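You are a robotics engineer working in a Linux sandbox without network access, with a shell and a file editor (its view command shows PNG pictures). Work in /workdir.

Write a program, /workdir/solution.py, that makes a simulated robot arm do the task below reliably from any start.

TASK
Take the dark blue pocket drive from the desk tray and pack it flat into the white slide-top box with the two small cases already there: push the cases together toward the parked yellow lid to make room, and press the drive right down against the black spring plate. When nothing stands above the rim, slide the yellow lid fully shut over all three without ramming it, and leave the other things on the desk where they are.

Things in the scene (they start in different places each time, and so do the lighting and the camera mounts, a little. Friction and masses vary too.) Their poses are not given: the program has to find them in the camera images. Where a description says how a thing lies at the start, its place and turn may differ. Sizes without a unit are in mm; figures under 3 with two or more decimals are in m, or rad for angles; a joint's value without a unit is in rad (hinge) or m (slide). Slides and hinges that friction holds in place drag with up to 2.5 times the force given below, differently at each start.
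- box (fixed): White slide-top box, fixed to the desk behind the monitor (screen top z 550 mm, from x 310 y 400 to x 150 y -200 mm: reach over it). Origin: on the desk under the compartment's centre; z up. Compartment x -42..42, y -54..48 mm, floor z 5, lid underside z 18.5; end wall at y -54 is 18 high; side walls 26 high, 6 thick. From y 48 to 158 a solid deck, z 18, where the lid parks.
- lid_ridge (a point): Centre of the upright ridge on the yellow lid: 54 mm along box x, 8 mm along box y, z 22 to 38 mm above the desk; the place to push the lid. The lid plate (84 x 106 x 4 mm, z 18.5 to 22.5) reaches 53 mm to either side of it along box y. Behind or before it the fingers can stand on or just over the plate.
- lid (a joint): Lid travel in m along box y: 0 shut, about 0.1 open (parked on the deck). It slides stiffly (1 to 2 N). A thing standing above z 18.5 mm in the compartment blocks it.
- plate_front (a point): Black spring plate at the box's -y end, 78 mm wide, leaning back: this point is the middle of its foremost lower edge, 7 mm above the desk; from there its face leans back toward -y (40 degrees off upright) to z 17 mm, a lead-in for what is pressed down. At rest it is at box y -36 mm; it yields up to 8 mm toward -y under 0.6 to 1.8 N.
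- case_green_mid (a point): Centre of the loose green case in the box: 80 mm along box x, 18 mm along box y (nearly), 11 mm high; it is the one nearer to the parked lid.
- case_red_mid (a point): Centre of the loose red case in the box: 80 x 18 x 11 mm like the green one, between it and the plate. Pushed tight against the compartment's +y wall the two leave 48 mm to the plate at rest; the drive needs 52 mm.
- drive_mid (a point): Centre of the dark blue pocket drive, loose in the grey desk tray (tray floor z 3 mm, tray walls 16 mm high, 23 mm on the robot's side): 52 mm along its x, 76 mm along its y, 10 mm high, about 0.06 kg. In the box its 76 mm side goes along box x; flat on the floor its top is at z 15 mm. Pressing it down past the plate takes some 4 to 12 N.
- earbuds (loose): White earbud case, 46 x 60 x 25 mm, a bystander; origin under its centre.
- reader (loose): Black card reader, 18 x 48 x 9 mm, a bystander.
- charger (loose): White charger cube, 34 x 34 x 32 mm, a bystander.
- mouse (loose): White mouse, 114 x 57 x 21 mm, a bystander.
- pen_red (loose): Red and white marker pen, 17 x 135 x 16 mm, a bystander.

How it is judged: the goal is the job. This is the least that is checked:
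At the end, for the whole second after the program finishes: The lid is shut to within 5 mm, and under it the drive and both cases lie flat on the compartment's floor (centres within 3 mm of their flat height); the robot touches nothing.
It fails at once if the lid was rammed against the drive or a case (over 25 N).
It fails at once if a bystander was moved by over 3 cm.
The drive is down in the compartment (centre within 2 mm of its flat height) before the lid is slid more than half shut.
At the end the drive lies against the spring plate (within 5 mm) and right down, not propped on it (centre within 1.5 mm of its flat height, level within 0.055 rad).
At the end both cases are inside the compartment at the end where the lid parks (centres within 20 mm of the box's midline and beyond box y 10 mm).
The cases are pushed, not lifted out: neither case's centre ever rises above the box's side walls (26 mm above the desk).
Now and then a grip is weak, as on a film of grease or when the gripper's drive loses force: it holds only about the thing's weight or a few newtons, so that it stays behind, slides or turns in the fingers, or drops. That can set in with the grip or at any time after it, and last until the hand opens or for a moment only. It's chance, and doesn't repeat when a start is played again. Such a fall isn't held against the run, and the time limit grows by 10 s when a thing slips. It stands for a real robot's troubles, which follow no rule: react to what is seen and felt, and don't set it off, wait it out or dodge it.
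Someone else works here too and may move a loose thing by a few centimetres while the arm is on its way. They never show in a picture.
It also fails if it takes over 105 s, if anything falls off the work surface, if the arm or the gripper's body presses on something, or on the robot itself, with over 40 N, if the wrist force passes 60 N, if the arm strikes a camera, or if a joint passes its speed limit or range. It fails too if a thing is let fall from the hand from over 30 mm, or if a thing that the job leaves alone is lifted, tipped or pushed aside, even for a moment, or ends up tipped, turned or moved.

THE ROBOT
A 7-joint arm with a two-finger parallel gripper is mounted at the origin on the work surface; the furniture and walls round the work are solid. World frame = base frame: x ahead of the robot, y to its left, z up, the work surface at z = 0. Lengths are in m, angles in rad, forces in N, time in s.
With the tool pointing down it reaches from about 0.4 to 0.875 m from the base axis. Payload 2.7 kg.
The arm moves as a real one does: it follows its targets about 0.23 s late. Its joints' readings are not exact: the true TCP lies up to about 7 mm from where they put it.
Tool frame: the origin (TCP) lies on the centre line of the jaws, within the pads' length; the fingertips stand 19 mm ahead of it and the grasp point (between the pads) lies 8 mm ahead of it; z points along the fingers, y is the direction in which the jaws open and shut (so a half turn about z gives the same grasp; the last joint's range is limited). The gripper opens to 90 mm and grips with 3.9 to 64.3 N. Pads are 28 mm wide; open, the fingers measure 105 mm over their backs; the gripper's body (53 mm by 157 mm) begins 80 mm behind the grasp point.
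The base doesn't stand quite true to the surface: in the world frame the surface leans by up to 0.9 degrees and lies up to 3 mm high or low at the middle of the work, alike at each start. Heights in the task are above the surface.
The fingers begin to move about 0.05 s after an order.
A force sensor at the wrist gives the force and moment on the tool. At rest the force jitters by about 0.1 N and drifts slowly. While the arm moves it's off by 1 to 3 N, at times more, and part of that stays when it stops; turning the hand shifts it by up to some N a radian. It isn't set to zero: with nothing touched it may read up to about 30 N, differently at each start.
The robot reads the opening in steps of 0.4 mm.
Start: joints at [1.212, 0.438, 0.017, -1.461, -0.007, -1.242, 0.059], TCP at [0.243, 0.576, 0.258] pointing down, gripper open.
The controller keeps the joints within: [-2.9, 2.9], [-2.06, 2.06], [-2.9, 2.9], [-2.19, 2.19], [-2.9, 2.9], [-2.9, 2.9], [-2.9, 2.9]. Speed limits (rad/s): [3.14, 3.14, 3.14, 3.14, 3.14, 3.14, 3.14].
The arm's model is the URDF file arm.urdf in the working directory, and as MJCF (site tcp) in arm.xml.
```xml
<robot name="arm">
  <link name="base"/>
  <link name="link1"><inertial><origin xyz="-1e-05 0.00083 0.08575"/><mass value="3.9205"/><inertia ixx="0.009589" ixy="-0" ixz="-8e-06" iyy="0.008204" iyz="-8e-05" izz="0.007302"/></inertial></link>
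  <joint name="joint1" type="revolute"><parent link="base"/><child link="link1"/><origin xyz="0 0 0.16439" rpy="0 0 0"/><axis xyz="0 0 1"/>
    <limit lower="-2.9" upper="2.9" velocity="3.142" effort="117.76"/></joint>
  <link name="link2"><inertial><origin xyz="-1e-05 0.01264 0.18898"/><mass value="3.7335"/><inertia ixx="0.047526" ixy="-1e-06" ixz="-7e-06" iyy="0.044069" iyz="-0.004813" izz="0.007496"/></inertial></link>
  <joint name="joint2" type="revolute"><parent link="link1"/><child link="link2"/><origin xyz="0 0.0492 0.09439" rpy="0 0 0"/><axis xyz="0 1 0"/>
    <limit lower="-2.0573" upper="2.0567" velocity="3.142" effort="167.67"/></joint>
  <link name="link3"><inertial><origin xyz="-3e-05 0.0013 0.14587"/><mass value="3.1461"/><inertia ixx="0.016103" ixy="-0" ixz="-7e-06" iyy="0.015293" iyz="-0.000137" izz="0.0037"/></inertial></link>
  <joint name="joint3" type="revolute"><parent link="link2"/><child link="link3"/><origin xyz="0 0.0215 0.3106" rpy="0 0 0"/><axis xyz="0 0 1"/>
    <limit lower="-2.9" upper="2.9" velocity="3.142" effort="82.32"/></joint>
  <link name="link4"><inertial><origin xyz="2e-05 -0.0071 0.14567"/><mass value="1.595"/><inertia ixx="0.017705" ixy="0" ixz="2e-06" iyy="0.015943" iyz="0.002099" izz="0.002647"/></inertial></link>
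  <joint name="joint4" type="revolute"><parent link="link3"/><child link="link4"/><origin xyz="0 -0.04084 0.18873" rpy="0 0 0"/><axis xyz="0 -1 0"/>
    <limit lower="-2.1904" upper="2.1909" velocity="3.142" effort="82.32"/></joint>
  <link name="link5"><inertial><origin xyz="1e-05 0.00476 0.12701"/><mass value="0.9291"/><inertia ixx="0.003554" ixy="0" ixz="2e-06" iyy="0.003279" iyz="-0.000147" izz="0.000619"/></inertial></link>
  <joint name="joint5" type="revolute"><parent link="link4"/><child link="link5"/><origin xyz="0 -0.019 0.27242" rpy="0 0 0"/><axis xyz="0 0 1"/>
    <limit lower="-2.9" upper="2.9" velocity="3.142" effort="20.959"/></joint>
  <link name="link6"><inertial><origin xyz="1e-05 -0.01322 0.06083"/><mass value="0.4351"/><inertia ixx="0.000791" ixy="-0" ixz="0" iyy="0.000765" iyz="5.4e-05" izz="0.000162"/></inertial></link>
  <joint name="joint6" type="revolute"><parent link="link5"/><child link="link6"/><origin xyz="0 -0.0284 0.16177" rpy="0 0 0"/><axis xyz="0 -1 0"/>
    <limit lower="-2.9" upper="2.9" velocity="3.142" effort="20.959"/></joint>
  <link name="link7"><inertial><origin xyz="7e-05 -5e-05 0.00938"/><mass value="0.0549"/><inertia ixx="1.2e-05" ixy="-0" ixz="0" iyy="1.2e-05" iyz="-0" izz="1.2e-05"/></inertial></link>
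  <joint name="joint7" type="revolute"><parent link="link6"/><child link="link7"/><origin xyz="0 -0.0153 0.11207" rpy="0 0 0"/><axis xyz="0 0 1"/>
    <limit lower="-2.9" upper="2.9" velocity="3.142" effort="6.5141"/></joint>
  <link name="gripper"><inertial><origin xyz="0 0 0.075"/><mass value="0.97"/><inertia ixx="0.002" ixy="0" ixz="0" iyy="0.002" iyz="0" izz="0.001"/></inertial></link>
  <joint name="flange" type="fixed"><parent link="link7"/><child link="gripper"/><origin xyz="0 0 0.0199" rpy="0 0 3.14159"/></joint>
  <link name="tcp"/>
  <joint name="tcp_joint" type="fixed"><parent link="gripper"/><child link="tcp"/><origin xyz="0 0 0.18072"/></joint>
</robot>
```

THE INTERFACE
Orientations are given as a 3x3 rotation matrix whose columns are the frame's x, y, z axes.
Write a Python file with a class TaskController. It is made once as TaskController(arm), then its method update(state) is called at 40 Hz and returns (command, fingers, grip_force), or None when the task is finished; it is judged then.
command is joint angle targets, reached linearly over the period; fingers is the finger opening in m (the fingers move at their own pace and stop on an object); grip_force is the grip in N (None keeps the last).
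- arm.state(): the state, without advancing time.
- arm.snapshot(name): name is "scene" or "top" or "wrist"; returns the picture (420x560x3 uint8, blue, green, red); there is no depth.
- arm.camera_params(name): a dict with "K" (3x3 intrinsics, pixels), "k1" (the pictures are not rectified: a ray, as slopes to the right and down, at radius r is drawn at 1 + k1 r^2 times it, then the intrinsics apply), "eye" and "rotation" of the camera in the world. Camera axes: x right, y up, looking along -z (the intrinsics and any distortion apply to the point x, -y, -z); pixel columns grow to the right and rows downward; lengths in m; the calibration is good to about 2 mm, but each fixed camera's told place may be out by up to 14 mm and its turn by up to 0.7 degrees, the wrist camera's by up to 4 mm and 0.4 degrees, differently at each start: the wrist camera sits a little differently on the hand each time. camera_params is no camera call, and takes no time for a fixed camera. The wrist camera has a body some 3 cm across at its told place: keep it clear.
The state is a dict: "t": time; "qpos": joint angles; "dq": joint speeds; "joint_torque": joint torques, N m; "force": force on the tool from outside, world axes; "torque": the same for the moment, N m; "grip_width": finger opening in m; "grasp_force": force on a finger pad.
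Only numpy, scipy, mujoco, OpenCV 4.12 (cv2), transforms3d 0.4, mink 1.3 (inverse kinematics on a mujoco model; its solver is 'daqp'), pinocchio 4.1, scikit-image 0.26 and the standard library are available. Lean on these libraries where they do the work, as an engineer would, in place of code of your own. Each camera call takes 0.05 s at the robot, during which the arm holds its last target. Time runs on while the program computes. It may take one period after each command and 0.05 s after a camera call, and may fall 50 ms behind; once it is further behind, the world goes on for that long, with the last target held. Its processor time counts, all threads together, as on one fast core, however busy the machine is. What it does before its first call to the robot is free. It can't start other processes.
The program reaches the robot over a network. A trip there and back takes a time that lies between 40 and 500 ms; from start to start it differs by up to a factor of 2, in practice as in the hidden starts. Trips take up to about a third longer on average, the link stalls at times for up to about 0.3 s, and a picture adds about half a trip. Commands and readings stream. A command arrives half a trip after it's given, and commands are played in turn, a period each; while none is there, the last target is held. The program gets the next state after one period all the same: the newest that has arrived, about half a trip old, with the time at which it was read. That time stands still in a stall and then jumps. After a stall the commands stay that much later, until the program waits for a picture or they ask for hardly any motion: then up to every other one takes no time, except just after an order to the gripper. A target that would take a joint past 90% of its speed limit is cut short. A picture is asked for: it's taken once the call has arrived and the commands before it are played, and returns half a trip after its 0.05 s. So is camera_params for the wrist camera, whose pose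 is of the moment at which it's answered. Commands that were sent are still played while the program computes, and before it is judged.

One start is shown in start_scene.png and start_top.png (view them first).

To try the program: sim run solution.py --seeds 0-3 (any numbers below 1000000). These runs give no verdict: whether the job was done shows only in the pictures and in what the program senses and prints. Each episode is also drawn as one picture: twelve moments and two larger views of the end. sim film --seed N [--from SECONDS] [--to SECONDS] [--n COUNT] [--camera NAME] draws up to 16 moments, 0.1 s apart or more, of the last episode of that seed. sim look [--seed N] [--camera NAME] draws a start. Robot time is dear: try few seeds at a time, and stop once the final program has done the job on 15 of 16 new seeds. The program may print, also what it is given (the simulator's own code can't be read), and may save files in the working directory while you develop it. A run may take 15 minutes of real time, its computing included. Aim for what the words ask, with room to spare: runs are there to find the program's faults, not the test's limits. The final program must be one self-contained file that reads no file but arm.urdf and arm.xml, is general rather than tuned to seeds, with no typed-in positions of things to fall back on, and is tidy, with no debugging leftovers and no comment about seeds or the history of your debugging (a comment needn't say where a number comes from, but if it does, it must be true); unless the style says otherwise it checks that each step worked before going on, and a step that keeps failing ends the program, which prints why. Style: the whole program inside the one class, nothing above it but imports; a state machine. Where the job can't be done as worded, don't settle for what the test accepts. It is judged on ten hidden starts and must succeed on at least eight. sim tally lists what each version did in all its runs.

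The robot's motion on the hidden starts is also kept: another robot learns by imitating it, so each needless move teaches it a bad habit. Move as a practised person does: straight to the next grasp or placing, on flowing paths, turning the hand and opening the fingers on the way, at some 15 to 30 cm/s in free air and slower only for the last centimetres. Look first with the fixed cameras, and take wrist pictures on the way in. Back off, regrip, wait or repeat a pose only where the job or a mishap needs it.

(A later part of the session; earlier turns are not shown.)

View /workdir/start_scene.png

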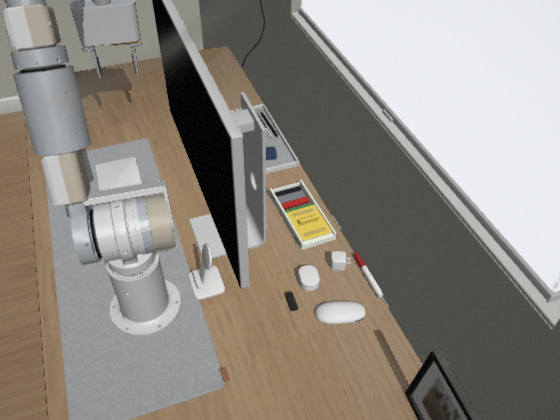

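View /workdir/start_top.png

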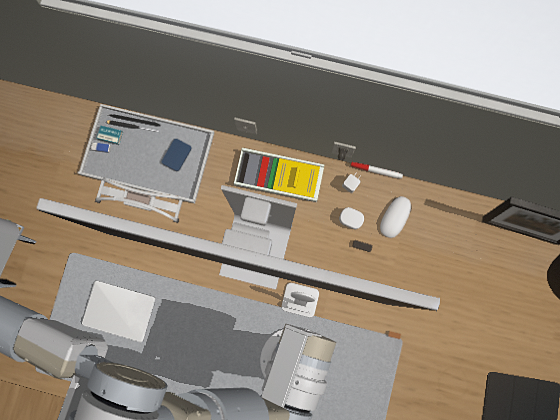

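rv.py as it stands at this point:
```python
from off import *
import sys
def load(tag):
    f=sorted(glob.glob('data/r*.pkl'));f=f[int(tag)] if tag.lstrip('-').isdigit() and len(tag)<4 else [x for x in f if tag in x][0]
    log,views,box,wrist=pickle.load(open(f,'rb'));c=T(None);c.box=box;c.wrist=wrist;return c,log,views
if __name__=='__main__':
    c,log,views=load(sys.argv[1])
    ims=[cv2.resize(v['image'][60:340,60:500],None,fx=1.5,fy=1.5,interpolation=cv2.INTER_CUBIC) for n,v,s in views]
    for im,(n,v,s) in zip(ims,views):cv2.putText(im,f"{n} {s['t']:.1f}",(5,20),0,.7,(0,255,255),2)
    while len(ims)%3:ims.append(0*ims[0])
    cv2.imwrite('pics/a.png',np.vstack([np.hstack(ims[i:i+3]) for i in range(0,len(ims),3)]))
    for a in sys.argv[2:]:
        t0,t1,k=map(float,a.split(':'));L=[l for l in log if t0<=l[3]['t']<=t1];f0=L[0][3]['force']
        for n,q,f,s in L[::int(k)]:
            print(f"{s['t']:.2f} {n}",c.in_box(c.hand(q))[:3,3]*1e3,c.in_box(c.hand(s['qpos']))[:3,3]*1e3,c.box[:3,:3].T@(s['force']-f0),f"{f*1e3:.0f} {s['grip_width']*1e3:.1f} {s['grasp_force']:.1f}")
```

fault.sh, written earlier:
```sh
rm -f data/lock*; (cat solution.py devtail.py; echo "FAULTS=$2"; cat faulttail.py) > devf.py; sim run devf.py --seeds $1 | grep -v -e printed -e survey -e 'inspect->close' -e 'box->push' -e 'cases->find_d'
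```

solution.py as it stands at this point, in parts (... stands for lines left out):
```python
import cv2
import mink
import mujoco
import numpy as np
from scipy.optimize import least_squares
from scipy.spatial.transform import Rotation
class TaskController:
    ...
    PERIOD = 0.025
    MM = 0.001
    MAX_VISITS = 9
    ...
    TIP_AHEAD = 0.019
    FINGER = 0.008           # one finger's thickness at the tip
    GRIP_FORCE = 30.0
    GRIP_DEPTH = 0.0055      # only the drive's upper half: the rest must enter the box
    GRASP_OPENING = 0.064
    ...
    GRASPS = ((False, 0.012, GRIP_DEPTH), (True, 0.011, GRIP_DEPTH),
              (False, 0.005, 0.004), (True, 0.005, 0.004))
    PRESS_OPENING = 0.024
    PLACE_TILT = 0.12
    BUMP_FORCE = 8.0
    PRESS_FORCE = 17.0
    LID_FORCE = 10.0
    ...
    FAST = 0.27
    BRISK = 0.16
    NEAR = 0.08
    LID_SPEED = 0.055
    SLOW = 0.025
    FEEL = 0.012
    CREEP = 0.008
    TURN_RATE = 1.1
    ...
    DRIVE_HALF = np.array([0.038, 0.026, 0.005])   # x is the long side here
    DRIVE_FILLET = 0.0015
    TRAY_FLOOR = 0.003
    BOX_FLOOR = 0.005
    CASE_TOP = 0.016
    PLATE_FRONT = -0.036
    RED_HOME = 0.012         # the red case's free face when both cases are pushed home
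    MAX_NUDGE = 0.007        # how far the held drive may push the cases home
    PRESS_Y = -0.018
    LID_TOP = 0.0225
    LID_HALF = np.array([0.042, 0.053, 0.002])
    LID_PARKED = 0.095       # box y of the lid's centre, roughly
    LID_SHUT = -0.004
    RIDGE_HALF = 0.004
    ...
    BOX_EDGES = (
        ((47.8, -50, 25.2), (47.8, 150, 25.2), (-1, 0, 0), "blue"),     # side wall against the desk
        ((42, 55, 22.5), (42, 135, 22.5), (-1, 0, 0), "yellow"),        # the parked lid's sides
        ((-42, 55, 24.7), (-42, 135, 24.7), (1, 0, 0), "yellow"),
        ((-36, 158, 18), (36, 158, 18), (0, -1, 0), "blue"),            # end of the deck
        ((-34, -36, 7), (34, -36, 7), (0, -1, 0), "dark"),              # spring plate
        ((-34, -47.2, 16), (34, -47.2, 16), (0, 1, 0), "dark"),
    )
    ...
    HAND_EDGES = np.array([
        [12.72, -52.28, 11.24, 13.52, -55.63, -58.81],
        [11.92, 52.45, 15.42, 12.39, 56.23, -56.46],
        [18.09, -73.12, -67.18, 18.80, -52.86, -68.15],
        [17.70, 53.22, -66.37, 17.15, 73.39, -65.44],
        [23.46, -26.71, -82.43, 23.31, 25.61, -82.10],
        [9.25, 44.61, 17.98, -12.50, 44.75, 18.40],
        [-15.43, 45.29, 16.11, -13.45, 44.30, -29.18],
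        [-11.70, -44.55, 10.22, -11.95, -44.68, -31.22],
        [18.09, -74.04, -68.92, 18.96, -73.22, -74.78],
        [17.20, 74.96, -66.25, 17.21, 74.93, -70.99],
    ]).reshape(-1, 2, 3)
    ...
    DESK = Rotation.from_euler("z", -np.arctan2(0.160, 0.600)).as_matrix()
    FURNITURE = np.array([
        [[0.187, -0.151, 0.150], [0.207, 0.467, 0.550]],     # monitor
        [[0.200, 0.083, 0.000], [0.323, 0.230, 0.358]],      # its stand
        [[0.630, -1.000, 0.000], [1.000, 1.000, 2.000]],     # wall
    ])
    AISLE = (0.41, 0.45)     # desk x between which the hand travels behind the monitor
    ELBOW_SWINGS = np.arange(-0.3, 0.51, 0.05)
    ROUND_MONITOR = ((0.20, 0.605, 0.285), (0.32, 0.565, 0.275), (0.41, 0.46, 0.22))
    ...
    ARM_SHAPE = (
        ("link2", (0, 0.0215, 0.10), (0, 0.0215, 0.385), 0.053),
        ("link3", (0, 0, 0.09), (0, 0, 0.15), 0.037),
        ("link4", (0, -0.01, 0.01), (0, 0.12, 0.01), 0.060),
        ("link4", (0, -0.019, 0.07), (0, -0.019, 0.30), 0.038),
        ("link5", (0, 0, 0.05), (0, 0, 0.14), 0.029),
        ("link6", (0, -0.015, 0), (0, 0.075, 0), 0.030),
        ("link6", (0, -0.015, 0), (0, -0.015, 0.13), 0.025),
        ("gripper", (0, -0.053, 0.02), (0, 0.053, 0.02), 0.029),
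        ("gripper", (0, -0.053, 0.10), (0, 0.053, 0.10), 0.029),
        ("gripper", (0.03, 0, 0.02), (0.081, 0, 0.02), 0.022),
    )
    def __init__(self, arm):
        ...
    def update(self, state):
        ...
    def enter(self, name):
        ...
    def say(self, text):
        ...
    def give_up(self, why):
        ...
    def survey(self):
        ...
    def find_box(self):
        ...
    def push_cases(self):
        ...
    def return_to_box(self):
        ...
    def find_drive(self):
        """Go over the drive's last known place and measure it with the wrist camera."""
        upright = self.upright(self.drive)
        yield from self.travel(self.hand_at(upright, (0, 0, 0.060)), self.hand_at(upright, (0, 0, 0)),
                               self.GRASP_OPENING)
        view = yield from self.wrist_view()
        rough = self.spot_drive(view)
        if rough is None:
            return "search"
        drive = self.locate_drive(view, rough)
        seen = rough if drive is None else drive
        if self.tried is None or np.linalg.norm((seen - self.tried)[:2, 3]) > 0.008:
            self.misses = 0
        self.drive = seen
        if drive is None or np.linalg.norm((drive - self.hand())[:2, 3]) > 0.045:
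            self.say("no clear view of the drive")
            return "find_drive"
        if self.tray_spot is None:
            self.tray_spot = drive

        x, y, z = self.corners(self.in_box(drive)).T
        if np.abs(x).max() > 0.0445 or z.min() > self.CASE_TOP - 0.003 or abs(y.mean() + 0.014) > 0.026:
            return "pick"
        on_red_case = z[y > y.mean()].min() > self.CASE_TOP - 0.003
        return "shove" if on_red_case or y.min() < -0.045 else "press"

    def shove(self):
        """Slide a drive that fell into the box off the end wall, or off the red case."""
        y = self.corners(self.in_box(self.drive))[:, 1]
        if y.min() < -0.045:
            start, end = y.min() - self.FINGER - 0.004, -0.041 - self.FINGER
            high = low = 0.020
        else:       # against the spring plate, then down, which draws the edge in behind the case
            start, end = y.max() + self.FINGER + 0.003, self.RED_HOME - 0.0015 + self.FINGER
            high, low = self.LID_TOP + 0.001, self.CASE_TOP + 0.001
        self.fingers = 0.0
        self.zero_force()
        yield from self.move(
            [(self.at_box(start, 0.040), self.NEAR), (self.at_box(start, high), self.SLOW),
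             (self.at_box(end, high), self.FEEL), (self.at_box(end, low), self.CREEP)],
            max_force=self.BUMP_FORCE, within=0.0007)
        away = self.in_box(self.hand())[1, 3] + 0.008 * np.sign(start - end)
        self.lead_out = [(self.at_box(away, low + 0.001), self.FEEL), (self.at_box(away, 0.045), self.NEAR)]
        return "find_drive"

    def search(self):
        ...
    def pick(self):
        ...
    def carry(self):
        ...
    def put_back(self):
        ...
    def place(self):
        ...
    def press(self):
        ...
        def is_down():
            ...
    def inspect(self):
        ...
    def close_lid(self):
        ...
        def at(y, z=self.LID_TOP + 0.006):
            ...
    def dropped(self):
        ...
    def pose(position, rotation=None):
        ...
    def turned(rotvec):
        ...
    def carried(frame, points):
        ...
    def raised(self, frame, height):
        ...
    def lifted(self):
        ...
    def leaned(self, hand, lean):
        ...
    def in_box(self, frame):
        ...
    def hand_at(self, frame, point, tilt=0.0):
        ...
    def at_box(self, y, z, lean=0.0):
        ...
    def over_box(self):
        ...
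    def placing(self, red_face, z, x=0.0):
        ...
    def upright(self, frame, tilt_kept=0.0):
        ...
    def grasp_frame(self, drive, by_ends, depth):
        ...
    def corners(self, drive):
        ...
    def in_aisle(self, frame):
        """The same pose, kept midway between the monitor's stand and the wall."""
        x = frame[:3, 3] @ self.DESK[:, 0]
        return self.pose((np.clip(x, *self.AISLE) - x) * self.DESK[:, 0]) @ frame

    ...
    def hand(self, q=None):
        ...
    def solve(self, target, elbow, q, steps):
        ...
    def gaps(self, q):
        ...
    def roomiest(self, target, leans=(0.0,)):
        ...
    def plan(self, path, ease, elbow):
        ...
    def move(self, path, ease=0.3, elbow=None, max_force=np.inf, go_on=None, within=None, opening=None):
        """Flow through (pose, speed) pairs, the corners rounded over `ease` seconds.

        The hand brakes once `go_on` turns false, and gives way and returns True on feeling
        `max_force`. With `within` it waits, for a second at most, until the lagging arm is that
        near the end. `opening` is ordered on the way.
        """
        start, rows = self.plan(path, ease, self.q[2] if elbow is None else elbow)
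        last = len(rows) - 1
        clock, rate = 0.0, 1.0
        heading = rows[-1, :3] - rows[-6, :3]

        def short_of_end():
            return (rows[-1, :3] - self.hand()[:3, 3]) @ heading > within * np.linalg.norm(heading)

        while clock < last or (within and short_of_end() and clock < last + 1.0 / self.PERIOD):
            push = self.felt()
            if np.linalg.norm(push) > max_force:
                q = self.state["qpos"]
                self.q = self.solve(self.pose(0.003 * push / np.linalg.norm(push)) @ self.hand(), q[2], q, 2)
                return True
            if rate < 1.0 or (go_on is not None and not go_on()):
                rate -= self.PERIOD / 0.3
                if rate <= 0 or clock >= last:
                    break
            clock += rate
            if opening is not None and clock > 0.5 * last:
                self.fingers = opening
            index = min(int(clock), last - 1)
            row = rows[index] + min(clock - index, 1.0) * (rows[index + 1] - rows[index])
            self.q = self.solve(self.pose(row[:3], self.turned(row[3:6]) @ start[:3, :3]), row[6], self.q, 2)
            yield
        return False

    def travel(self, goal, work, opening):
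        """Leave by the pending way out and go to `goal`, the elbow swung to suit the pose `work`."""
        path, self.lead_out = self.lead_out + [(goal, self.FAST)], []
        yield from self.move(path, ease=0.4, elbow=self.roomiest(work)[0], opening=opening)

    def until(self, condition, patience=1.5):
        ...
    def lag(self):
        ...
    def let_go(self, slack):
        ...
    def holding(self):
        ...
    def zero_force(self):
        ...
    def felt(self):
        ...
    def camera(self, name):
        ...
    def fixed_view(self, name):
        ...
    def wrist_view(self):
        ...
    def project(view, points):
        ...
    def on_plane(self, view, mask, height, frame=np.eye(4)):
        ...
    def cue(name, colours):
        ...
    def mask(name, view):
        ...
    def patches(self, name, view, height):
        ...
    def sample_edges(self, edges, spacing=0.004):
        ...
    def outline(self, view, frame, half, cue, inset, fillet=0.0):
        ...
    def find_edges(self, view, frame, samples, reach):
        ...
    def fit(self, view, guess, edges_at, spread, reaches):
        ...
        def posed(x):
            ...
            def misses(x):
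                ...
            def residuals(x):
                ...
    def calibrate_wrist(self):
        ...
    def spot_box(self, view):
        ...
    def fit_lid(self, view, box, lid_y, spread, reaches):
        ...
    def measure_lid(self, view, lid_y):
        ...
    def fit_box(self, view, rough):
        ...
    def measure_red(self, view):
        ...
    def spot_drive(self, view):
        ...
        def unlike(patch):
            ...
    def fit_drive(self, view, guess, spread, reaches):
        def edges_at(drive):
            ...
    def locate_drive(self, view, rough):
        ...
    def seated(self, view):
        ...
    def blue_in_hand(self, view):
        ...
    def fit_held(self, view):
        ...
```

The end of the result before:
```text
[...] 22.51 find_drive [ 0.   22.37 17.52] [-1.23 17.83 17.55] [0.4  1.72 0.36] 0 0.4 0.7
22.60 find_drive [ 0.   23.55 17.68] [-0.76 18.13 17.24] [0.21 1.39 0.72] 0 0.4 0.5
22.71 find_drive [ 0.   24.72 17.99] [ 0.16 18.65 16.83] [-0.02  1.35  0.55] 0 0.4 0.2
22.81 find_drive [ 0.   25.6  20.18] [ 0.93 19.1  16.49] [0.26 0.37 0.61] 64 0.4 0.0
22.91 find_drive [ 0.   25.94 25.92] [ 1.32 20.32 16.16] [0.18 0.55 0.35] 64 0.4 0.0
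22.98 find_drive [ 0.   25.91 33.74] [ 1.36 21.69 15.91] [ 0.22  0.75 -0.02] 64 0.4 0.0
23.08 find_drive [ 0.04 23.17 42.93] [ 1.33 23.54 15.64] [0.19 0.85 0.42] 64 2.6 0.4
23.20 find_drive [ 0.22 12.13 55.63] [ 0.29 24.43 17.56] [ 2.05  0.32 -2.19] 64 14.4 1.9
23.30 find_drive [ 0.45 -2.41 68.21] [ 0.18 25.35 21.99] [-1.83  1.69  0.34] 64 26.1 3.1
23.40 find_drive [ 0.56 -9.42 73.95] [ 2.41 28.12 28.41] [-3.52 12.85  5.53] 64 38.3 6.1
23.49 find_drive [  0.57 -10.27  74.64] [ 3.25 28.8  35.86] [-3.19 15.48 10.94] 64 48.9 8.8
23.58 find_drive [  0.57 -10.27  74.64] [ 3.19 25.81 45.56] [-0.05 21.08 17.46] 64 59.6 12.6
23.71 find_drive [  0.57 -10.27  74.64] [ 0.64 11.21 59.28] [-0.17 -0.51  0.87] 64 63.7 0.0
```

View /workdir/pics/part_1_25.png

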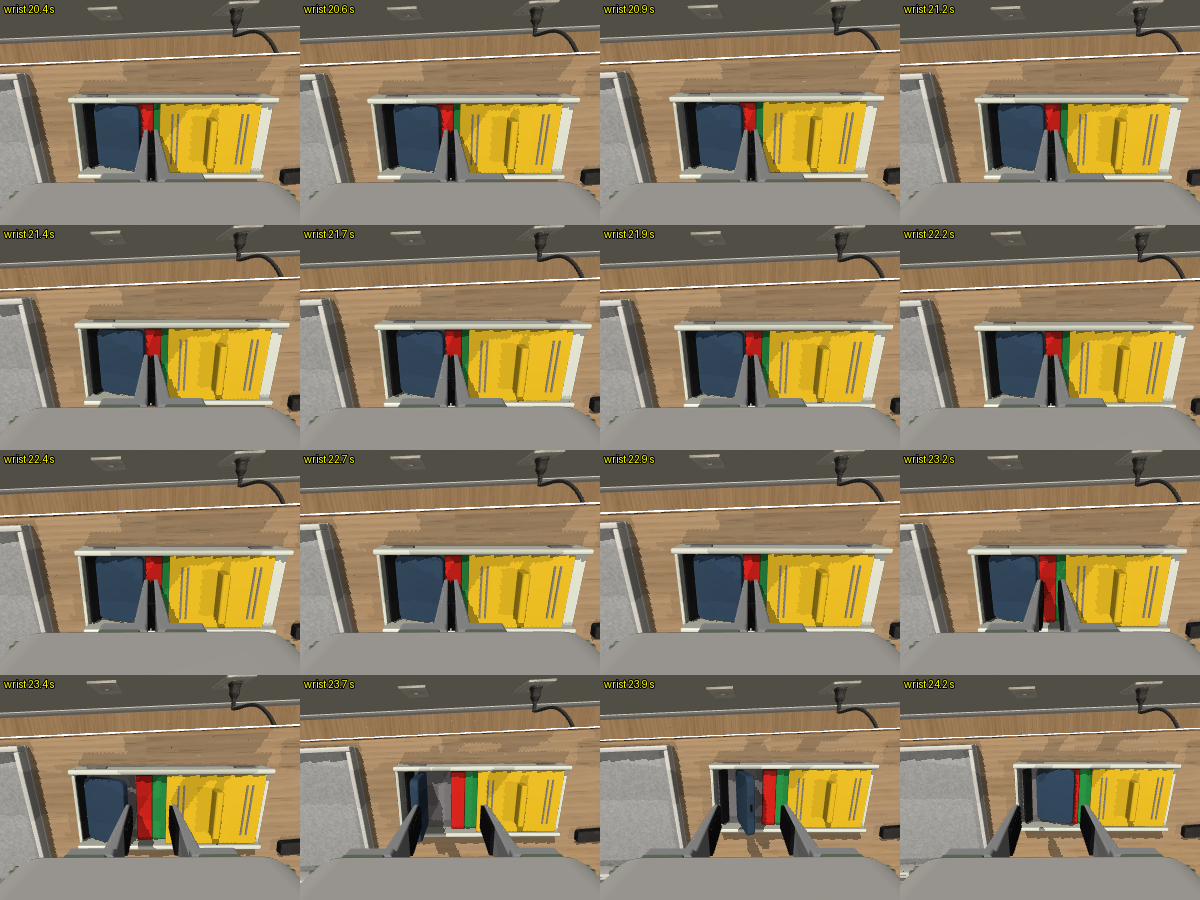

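```bash
cd /workdir; python - <<'E'
s=open('solution.py').read()
def R(a,b):
    global s
    assert s.count(a)==1,a
    s=s.replace(a,b)
R("if opening is not None and clock > 0.5 * last:","if opening is not None and self.in_box(self.hand())[2, 3] > self.CLEAR_HEIGHT:")
R("`opening` is ordered on the way.","`opening` is ordered on the way, once the fingers are clear of everything.")
R('''        yield from self.move(path, ease=0.4, elbow=self.roomiest(work)[0], opening=opening)
''','''        yield from self.move(path, ease=0.4, elbow=self.roomiest(work)[0], opening=opening, within=0.010)
        self.fingers = opening
''')
R("self.CASE_TOP + 0.001\n","self.CASE_TOP + 0.002\n")
R("(self.at_box(away, low + 0.001), self.FEEL)","(self.at_box(away, low + 0.002), self.FEEL)")
R("    AISLE =","    CLEAR_HEIGHT = 0.042     # above the desk: over the tray, the box and the lid's ridge\n    AISLE =")
R("kept midway between","kept well between")
open('solution.py','w').write(s)
E
sh fault.sh 25 "[('onred',.008)]"
```

```text
seed 25: ran (61.18 s, 0.12 s of it while the program computed)
  peaks (forces smoothed over 0.04 s; joint_speed as a share of its limit): {'wrist_N': 42.03, 'joint_speed': 0.22}
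    FAULT ('onred', 0.008)
      9.3 find_drive->pick drive 42.1 -207.2 6.9 0.0 -0.0 -154.2
     11.2 pick->carry hand 41.9 -207.3 6.6 -180.0 -0.0 -154.2 w 51.9 F [-0.3 -0.2  0.6]
     13.5 carry->place held 0.4 0.2 -2.7 180.0 2.4 0.1 red 0.012825296636954198
     15.9 place->press hand 1.3 -14.9 37.8 -179.6 0.2 179.7 w 60.0 F [-0.2 -0.3  0.3]
     17.2 press->inspect hand -0.4 -18.4 21.9 180.0 -0.0 -179.9 w 23.9 F [-2.9  1.1 17.9]
    [ 17.2 s] the drive is not down in the box
     17.2 inspect->find_drive drive -0.0 -18.0 15.0 -0.0 0.0 -0.0 red 0.012825296636954198
     18.6 find_drive->shove drive 0.5 -10.0 14.7 12.5 -0.8 -0.0
     22.0 shove->find_drive hand -0.6 18.2 18.6 -180.0 -0.0 -180.0 w 0.4 F [-0.4 -0.9  0.1]
     24.3 find_drive->shove drive -1.3 -14.6 15.0 9.1 0.2 -0.1
     27.1 shove->find_drive hand 1.0 18.9 18.7 180.0 0.1 180.0 w 0.4 F [0.2 0.  0.1]
     29.5 find_drive->shove drive -1.5 -14.7 14.6 9.7 -0.3 0.1
     32.3 shove->find_drive hand 0.9 19.0 18.6 180.0 0.1 180.0 w 0.4 F [-0.1  0.1  0.2]
     34.7 find_drive->shove drive -1.2 -14.7 14.1 9.6 0.1 0.2
     37.7 shove->find_drive hand 0.2 18.6 18.7 180.0 0.0 180.0 w 0.4 F [0.2 0.2 0.2]
     40.2 find_drive->shove drive -1.3 -14.7 13.9 9.3 -0.2 -0.0
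     43.0 shove->find_drive hand 0.9 19.0 18.7 180.0 0.1 180.0 w 0.4 F [-0.2  0.1 -0.1]
     45.4 find_drive->shove drive -1.3 -14.7 14.1 10.0 -0.0 0.4
     48.3 shove->find_drive hand 0.2 18.6 18.7 180.0 0.0 180.0 w 0.4 F [-0.2  0.5 -0. ]
     50.8 find_drive->press drive -1.2 -14.7 14.1 8.5 0.2 0.1
     53.2 press->inspect hand 0.1 -18.0 13.9 180.0 0.0 180.0 w 23.9 F [-0.6  0.2  6.2]
    [ 59.7 s] the drive is packed and the lid is shut
     59.7 close_lid->done lid -0.004168260946380675
    log 1799216857.103 {'find_drive': 8, 'press': 2, 'inspect': 2, 'shove': 6}
seed 25 drawn, picture: /workdir/pics/film_39_25.png
1 run
```

```bash
cd /workdir; python - <<'E'
s=open('solution.py').read()
a="on_red_case = z[y > y.mean()].min() > self.CASE_TOP - 0.003"
assert a in s
s=s.replace(a,"on_red_case = y.max() > self.RED_HOME + 0.001 and z[y > y.mean()].min() > self.CASE_TOP - 0.003")
open('solution.py','w').write(s)
E
sim run solution.py --seeds 100-115 | grep -v printed: | tee final.txt
```

```text
seed 100: ran (24.38 s, 0.05 s of it while the program computed)
  peaks (forces smoothed over 0.04 s; joint_speed as a share of its limit): {'wrist_N': 13.16, 'joint_speed': 0.22}
    [ 23.0 s] the drive is packed and the lid is shut
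seed 101: ran (30.37 s, 0.05 s of it while the program computed)
  peaks (forces smoothed over 0.04 s; joint_speed as a share of its limit): {'wrist_N': 8.99, 'joint_speed': 0.26}
    [ 12.5 s] lost the drive
    [ 28.9 s] the drive is packed and the lid is shut
seed 102: ran (25.31 s, 0.06 s of it while the program computed)
  peaks (forces smoothed over 0.04 s; joint_speed as a share of its limit): {'wrist_N': 8.76, 'joint_speed': 0.34}; upsets: ['drive was moved 26 mm at 2.6 s']
    [ 23.9 s] the drive is packed and the lid is shut
seed 103: ran (26.8 s, 0.16 s of it while the program computed)
  peaks (forces smoothed over 0.04 s; joint_speed as a share of its limit): {'wrist_N': 8.62, 'joint_speed': 0.31}; upsets: ['drive was moved 18 mm at 2.9 s']
    [ 25.4 s] the drive is packed and the lid is shut
seed 104: ran (26.04 s, 0.07 s of it while the program computed)
  peaks (forces smoothed over 0.04 s; joint_speed as a share of its limit): {'wrist_N': 9.95, 'joint_speed': 0.23}
    [ 24.6 s] the drive is packed and the lid is shut
seed 105: ran (27.17 s, 0.07 s of it while the program computed)
  peaks (forces smoothed over 0.04 s; joint_speed as a share of its limit): {'wrist_N': 11.07, 'joint_speed': 0.27}; upsets: ['drive was moved 29 mm at 3.2 s']
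    [ 25.8 s] the drive is packed and the lid is shut
seed 106: ran (25.22 s)
  peaks (forces smoothed over 0.04 s; joint_speed as a share of its limit): {'wrist_N': 11.11, 'joint_speed': 0.23}
    [ 23.9 s] the drive is packed and the lid is shut
seed 107: ran (24.39 s, 0.05 s of it while the program computed)
  peaks (forces smoothed over 0.04 s; joint_speed as a share of its limit): {'wrist_N': 11.63, 'joint_speed': 0.36}
    [ 23.0 s] the drive is packed and the lid is shut
seed 108: ran (30.84 s, 0.06 s of it while the program computed)
  peaks (forces smoothed over 0.04 s; joint_speed as a share of its limit): {'wrist_N': 12.84, 'joint_speed': 0.24}; upsets: ['drive was moved 27 mm at 2.8 s']
    [ 12.6 s] lost the drive
    [ 29.4 s] the drive is packed and the lid is shut
seed 109: ran (25.77 s)
  peaks (forces smoothed over 0.04 s; joint_speed as a share of its limit): {'wrist_N': 11.09, 'joint_speed': 0.22}
    [ 24.4 s] the drive is packed and the lid is shut
seed 110: ran (25.63 s, 0.05 s of it while the program computed)
  peaks (forces smoothed over 0.04 s; joint_speed as a share of its limit): {'wrist_N': 11.8, 'joint_speed': 0.3}
    [ 24.2 s] the drive is packed and the lid is shut
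seed 111: ran (25.27 s, 0.06 s of it while the program computed)
  peaks (forces smoothed over 0.04 s; joint_speed as a share of its limit): {'wrist_N': 8.64, 'joint_speed': 0.48}
    [ 23.9 s] the drive is packed and the lid is shut
seed 112: ran (30.57 s, 0.06 s of it while the program computed)
  peaks (forces smoothed over 0.04 s; joint_speed as a share of its limit): {'wrist_N': 9.27, 'joint_speed': 0.46}
    [ 12.4 s] lost the drive
    [ 29.2 s] the drive is packed and the lid is shut
seed 113: ran (24.21 s, 0.05 s of it while the program computed)
  peaks (forces smoothed over 0.04 s; joint_speed as a share of its limit): {'wrist_N': 8.79, 'joint_speed': 0.42}
    [ 22.8 s] the drive is packed and the lid is shut
seed 114: ran (26.18 s, 0.05 s of it while the program computed)
  peaks (forces smoothed over 0.04 s; joint_speed as a share of its limit): {'wrist_N': 13.45, 'joint_speed': 0.34}
    [ 24.8 s] the drive is packed and the lid is shut
seed 115: ran (24.71 s, 0.08 s of it while the program computed)
  peaks (forces smoothed over 0.04 s; joint_speed as a share of its limit): {'wrist_N': 9.99, 'joint_speed': 0.32}
    [ 23.4 s] the drive is packed and the lid is shut
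seed 100 drawn, picture: /workdir/pics/film_55_100.png
seed 101 drawn, picture: /workdir/pics/film_55_101.png
seed 102 drawn, picture: /workdir/pics/film_55_102.png
seed 103 drawn, picture: /workdir/pics/film_55_103.png
seed 104 drawn, picture: /workdir/pics/film_55_104.png
seed 105 drawn, picture: /workdir/pics/film_55_105.png
seed 106 drawn, picture: /workdir/pics/film_55_106.png
seed 107 drawn, picture: /workdir/pics/film_55_107.png
seed 108 drawn, picture: /workdir/pics/film_55_108.png
seed 109 drawn, picture: /workdir/pics/film_55_109.png
seed 110 drawn, picture: /workdir/pics/film_55_110.png
seed 111 drawn, picture: /workdir/pics/film_55_111.png
seed 112 drawn, picture: /workdir/pics/film_55_112.png
seed 113 drawn, picture: /workdir/pics/film_55_113.png
seed 114 drawn, picture: /workdir/pics/film_55_114.png
seed 115 drawn, picture: /workdir/pics/film_55_115.png
16 run
```

```bash
cd /workdir; for s in 101 108 112; do sim film --seed $s --from 10.4 --to 12.8 --n 8 --camera wrist; done; python - <<'E'
import cv2,glob,numpy as np
cv2.imwrite('pics/a.png',np.vstack([cv2.imread(glob.glob(f'pics/part_*_{s}.png')[0]) for s in (101,108,112)]))
I=[cv2.imread(f'pics/film_55_{s}.png')[675:,:600][60:360] for s in range(100,116)]
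cv2.imwrite('pics/b.png',cv2.resize(np.vstack([np.hstack(I[i:i+4]) for i in range(0,16,4)]),None,fx=.8,fy=.8))
E
sim tally | tail -4
```

View /workdir/pics/a.png

View /workdir/pics/b.png

```text
picture: /workdir/pics/part_2_101.png
picture: /workdir/pics/part_3_108.png
picture: /workdir/pics/part_4_112.png
version 12, devf.py: 2 runs, on seeds 25-26; peak wrist force 43 N, highest fall 3 mm, largest shift of a thing to be left alone 0 mm
version 13, devf.py: 1 runs, on seeds 25; peak wrist force 44 N, highest fall 3 mm, largest shift of a thing to be left alone 0 mm
version 14, devf.py: 1 runs, on seeds 25; peak wrist force 42 N, highest fall 4 mm, largest shift of a thing to be left alone 0 mm
version 15, solution.py as it stands: 16 runs, on seeds 100-115; peak wrist force 13 N, highest fall 4 mm, largest shift of a thing to be left alone 0 mm
```

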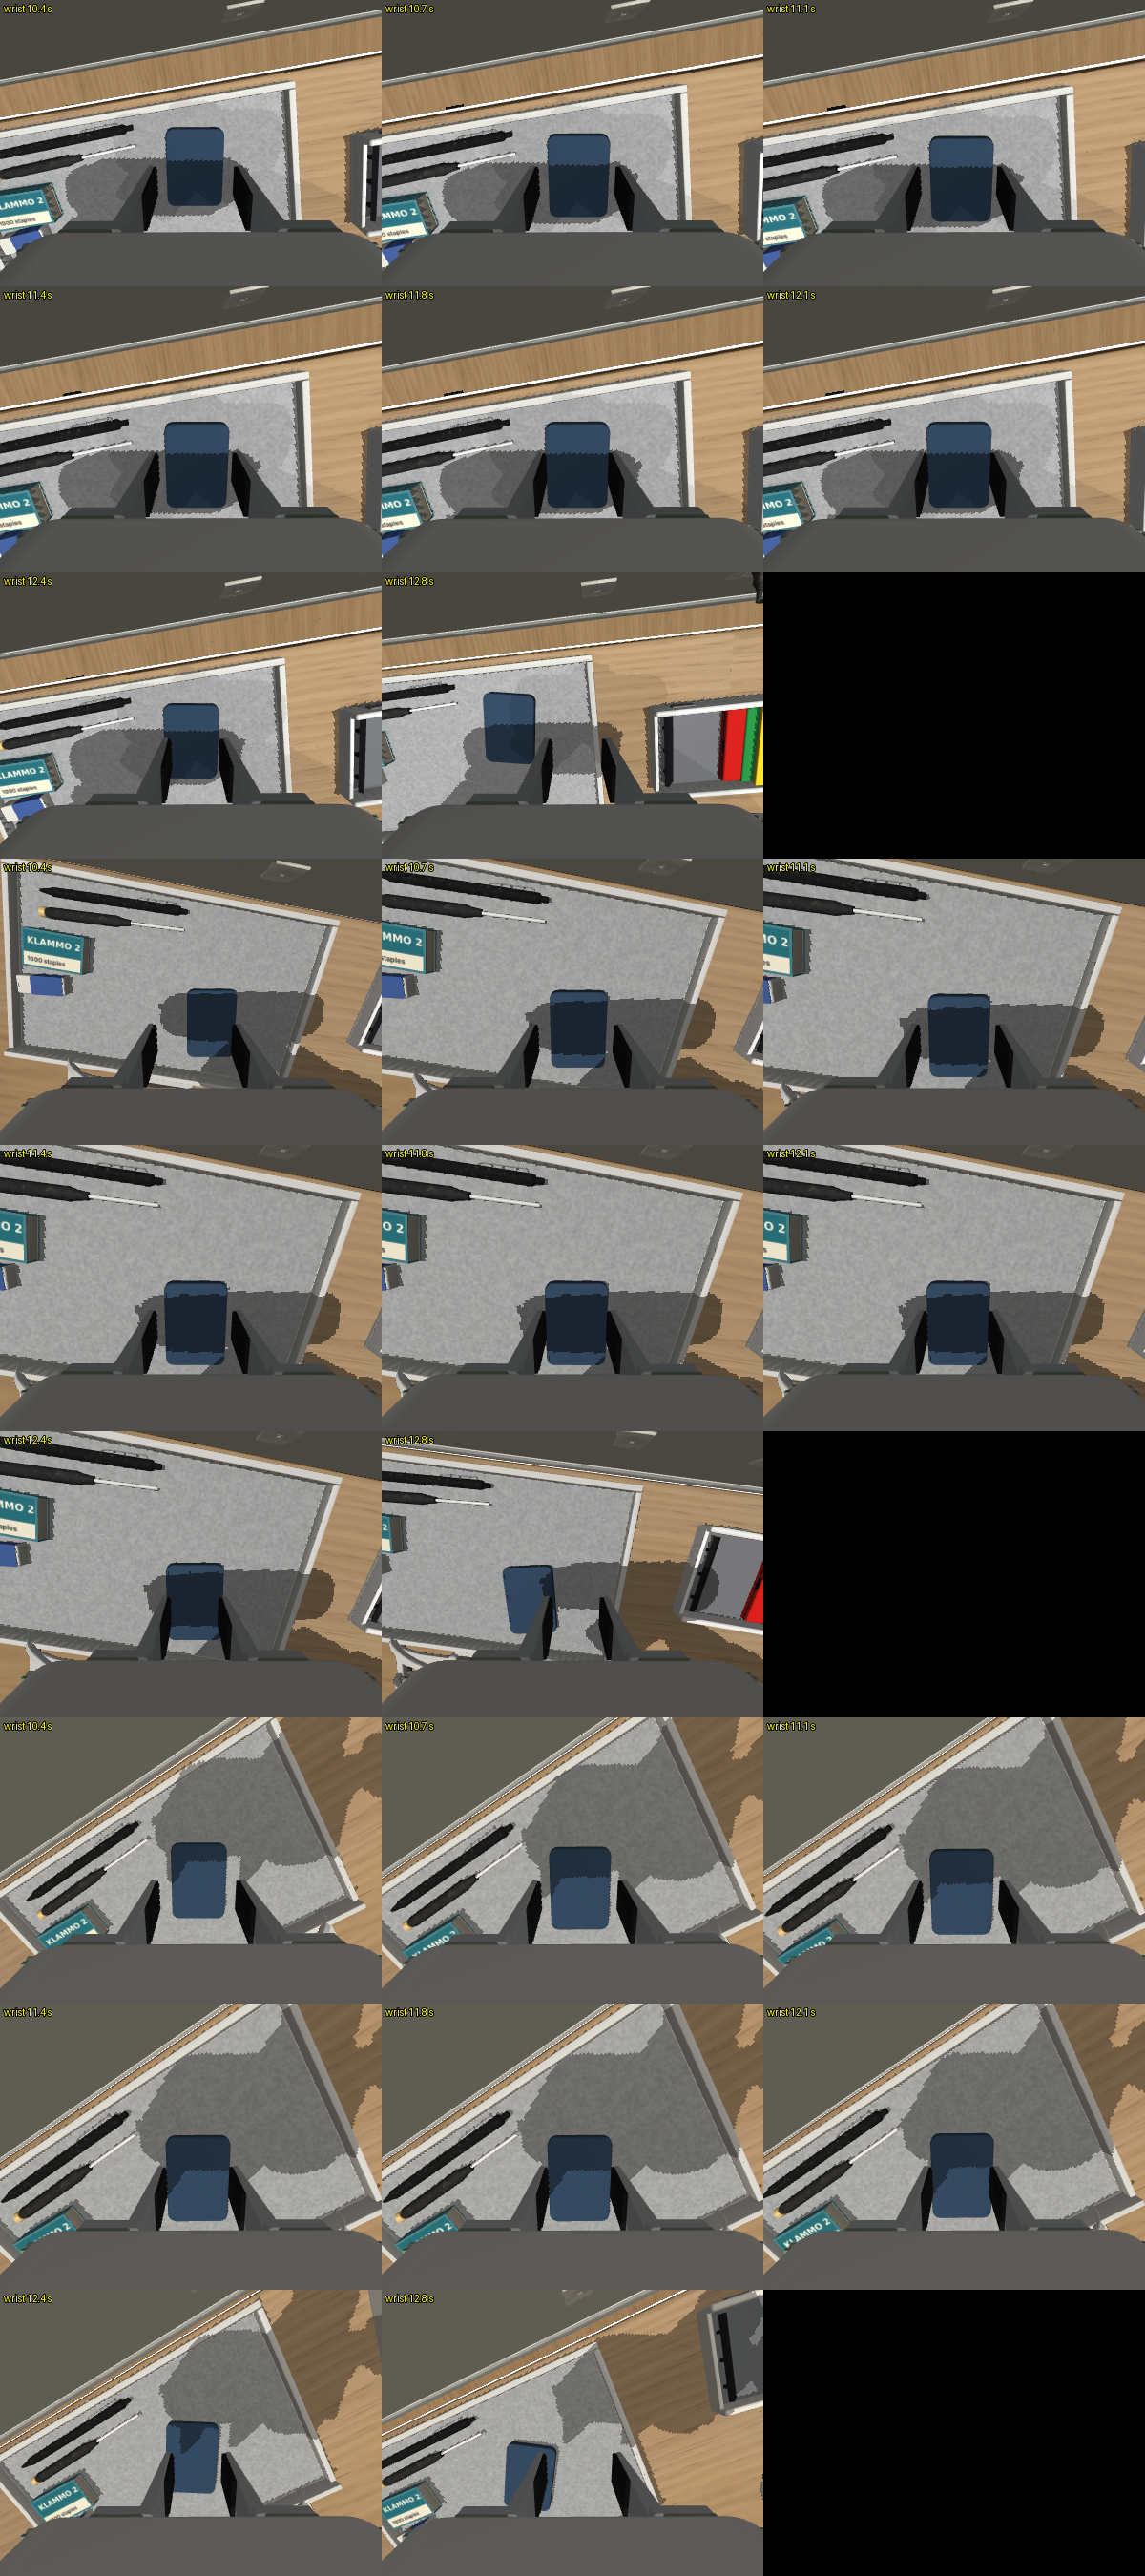

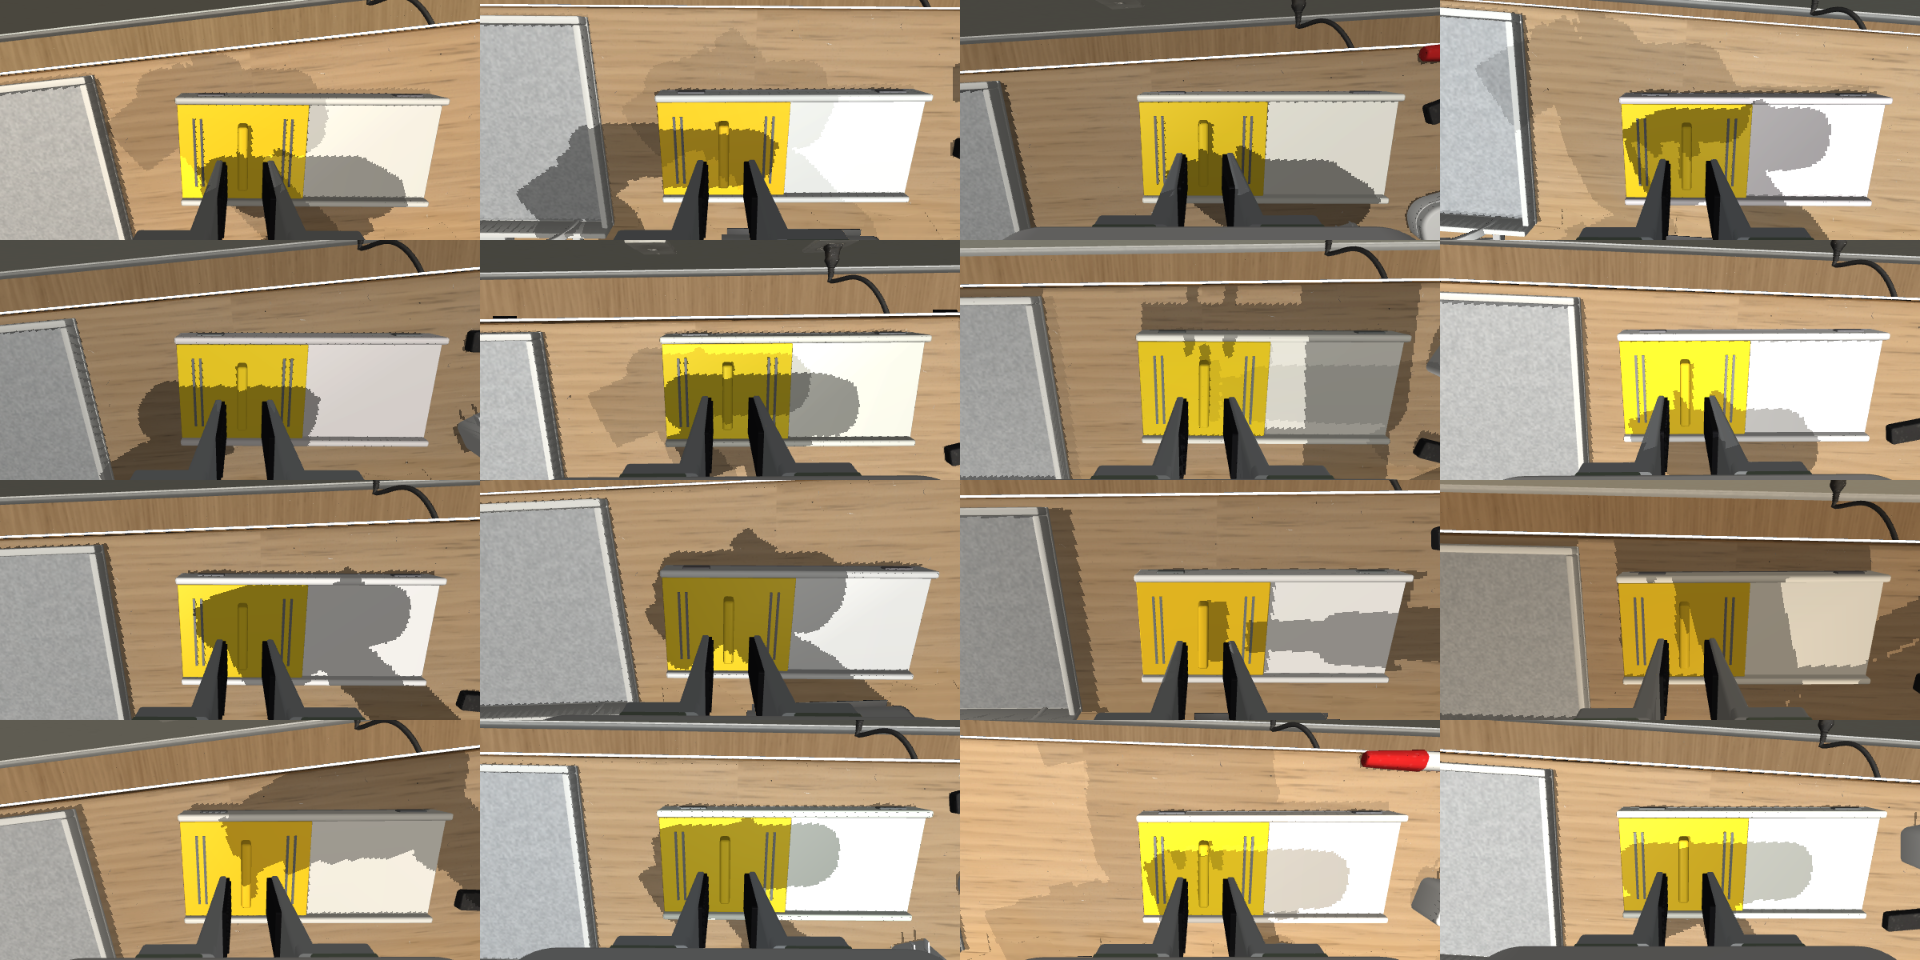

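```bash
cd /workdir; cat solution.py devtail.py > dev.py; for s in 101 108 112; do sim run dev.py --seeds $s | grep -e seed -e peaks -e 'pick' -e carry -e '\[' | grep -v drawn & done; wait
```

```text
seed 108: ran (26.49 s, 0.11 s of it while the program computed)
  peaks (forces smoothed over 0.04 s; joint_speed as a share of its limit): {'wrist_N': 12.94, 'joint_speed': 0.23}; upsets: ['drive was moved 27 mm at 2.8 s']
      7.2 push_cases->find_drive hand 0.0 3.7 10.0 180.0 0.0 180.0 w 0.4 F [-0.2  0.2  0.3]
      9.8 find_drive->pick drive 54.9 -217.7 7.6 0.0 0.0 12.3
     11.7 pick->carry hand 54.9 -217.8 7.3 180.0 -0.0 -167.7 w 51.5 F [ 0.3 -0.1  0.2]
     14.2 carry->place held -2.6 0.1 0.0 180.0 4.4 -0.0 red 0.012579341296013775
     16.8 place->press hand 2.6 -13.8 28.2 -179.0 0.5 179.5 w 60.0 F [-0.1  0.1  0.6]
     18.6 press->inspect hand 0.5 -17.9 14.4 180.0 0.1 -180.0 w 23.9 F [-1.1  0.8  9.7]
    [ 25.1 s] the drive is packed and the lid is shut
seed 101: ran (25.86 s, 0.05 s of it while the program computed)
  peaks (forces smoothed over 0.04 s; joint_speed as a share of its limit): {'wrist_N': 9.05, 'joint_speed': 0.26}
      6.8 push_cases->find_drive hand 0.6 3.7 8.8 179.9 0.1 180.0 w 0.4 F [ 0.2  0.2 -0. ]
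      9.5 find_drive->pick drive -43.9 -206.3 6.6 0.0 0.0 -10.1
     11.5 pick->carry hand -44.2 -206.5 6.3 -180.0 -0.1 169.9 w 51.9 F [-0.1 -0.2  0.4]
     13.7 carry->place held -0.4 -0.2 -0.6 180.0 0.3 -0.0 red 0.012111023125972066
     16.1 place->press hand 3.4 -14.4 28.4 -178.9 0.5 179.6 w 60.0 F [0.4 0.3 0.4]
     18.0 press->inspect hand 0.4 -17.6 13.7 179.9 0.1 -180.0 w 23.9 F [-1.6  0.   7.6]
    [ 24.5 s] the drive is packed and the lid is shut
seed 112: ran (26.02 s, 0.06 s of it while the program computed)
  peaks (forces smoothed over 0.04 s; joint_speed as a share of its limit): {'wrist_N': 9.35, 'joint_speed': 0.45}
      7.0 push_cases->find_drive hand 0.1 3.6 9.9 -180.0 0.0 180.0 w 0.4 F [ 0.2  0.3 -0.2]
      9.6 find_drive->pick drive 57.1 -265.2 7.4 0.0 0.0 -25.0
     11.4 pick->carry hand 57.1 -265.3 7.0 -180.0 -0.0 155.0 w 51.9 F [-1.4 -0.6  0.6]
     14.1 carry->place held 0.1 -0.2 -0.2 180.0 0.8 -0.0 red 0.012282150352136026
     16.6 place->press hand 1.9 -13.9 28.8 -178.4 0.3 179.5 w 60.0 F [ 0.2 -0.1  0.8]
     18.4 press->inspect hand 0.8 -18.0 13.8 179.9 0.1 -179.9 w 23.9 F [-1.7  0.3  8.3]
    [ 24.6 s] the drive is packed and the lid is shut
```

```bash
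cd /workdir; cat > o11.py <<'E'
from rv import *
ims=[];X=[]
for f in sorted(glob.glob('data/r*.pkl'))[1:]:
    c,log,views=load(f[6:-4]);spy(c)
    for n,v,s in views:
        if n=='carry' and abs(s['grip_width']-.052)<.002:
            v=dict(v,image=v['image'].astype('f4'));c.state=s
            if not c.blue_in_hand(v):continue
            h=c.fit_held(v)[0];X.append(h[0,3]*1e3)
            if abs(h[0,3])>.0015:
                print(f,show(h),per_edge(c.last[-1]));v['image']=255*(v['image']/255)**.6;ims.append(over(v,c.last[-1:],5)[860:1700,1050:1750])
print(np.sort(X));cv2.imwrite('pics/a.png',np.hstack(ims[-3:]))
E
python o11.py
```

View /workdir/pics/a.png

```text
data/r1799216102.084.pkl [  -1.63   -0.18    0.43 -179.99   -0.22   -0.08] -0.03(9/9) -0.02(9/9)  0.06(15/15) -0.02(15/15) share 0.96 10ms
data/r1799216492.434.pkl [  4.57   0.35  -1.44 180.    -4.84   0.08] -0.01(9/9) -0.16(9/9)  0.49(15/15) -0.01(15/15) share 0.83 11ms
data/r1799217052.726.pkl [ -2.58   0.07   0.01 179.99   4.42  -0.02]  0.01(9/9)   nan(0/9) -0.04(15/15) -0.03(15/15) share 0.62 12ms
[-2.58 -1.63 -1.32 -1.27 -0.67 -0.57 -0.55 -0.42 -0.38 -0.37 -0.33 -0.24 -0.19 -0.11 -0.03 -0.02  0.12  0.13  0.22  0.23  0.24  0.24  0.42  0.46  0.51  0.69  0.69  0.73
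  0.91  1.2   4.57]
```

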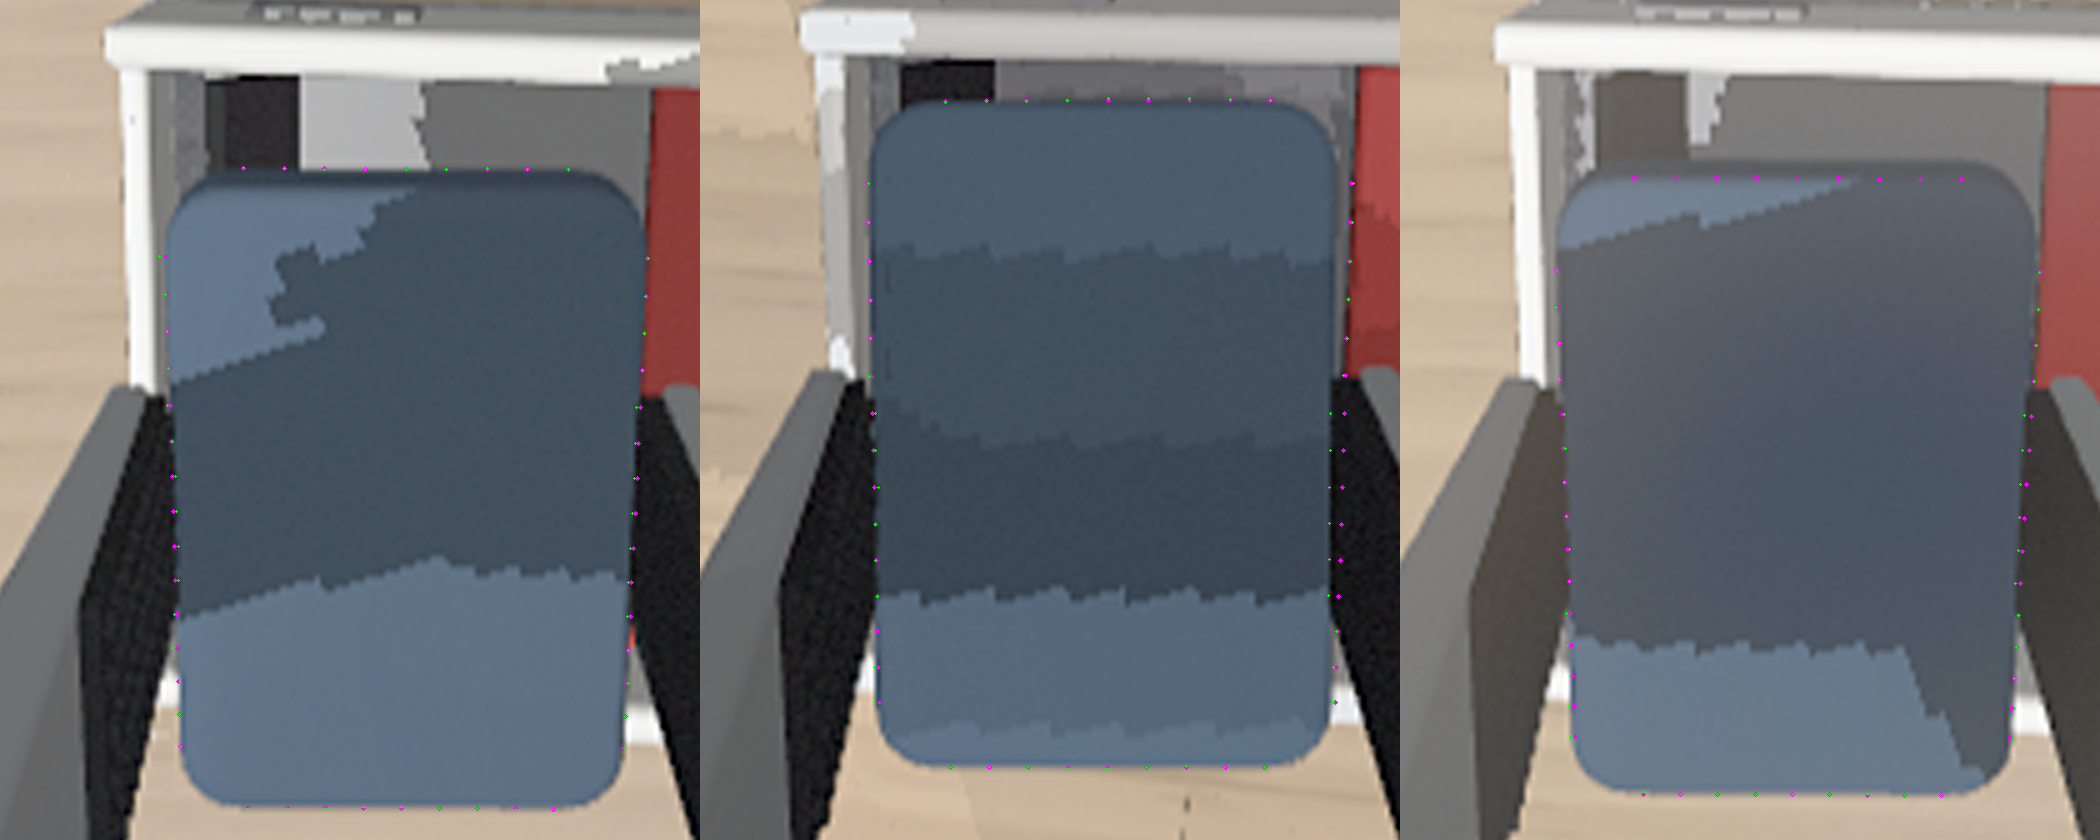

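```bash
cd /workdir; mkdir -p scratch; mv ba.py dev*.py fault* final.txt idn.py k*.py o*.py pl.py probe*.py rv.py touchtail.py tri.py v*.py data looks scratch/; rm -rf __pycache__; grep -n -i -e 'print(' -e seed -e 'open(' -e 'show(' solution.py; ls; sim tally | tail -1
```

```text
174:        print(f"[{self.state['t']:5.1f} s] {text}")
arm.urdf
arm.xml
pics
scratch
solution.py
start_scene.png
start_top.png
version 16, dev.py: 3 runs, on seeds 101,108,112; peak wrist force 13 N, highest fall 4 mm, largest shift of a thing to be left alone 0 mm
```

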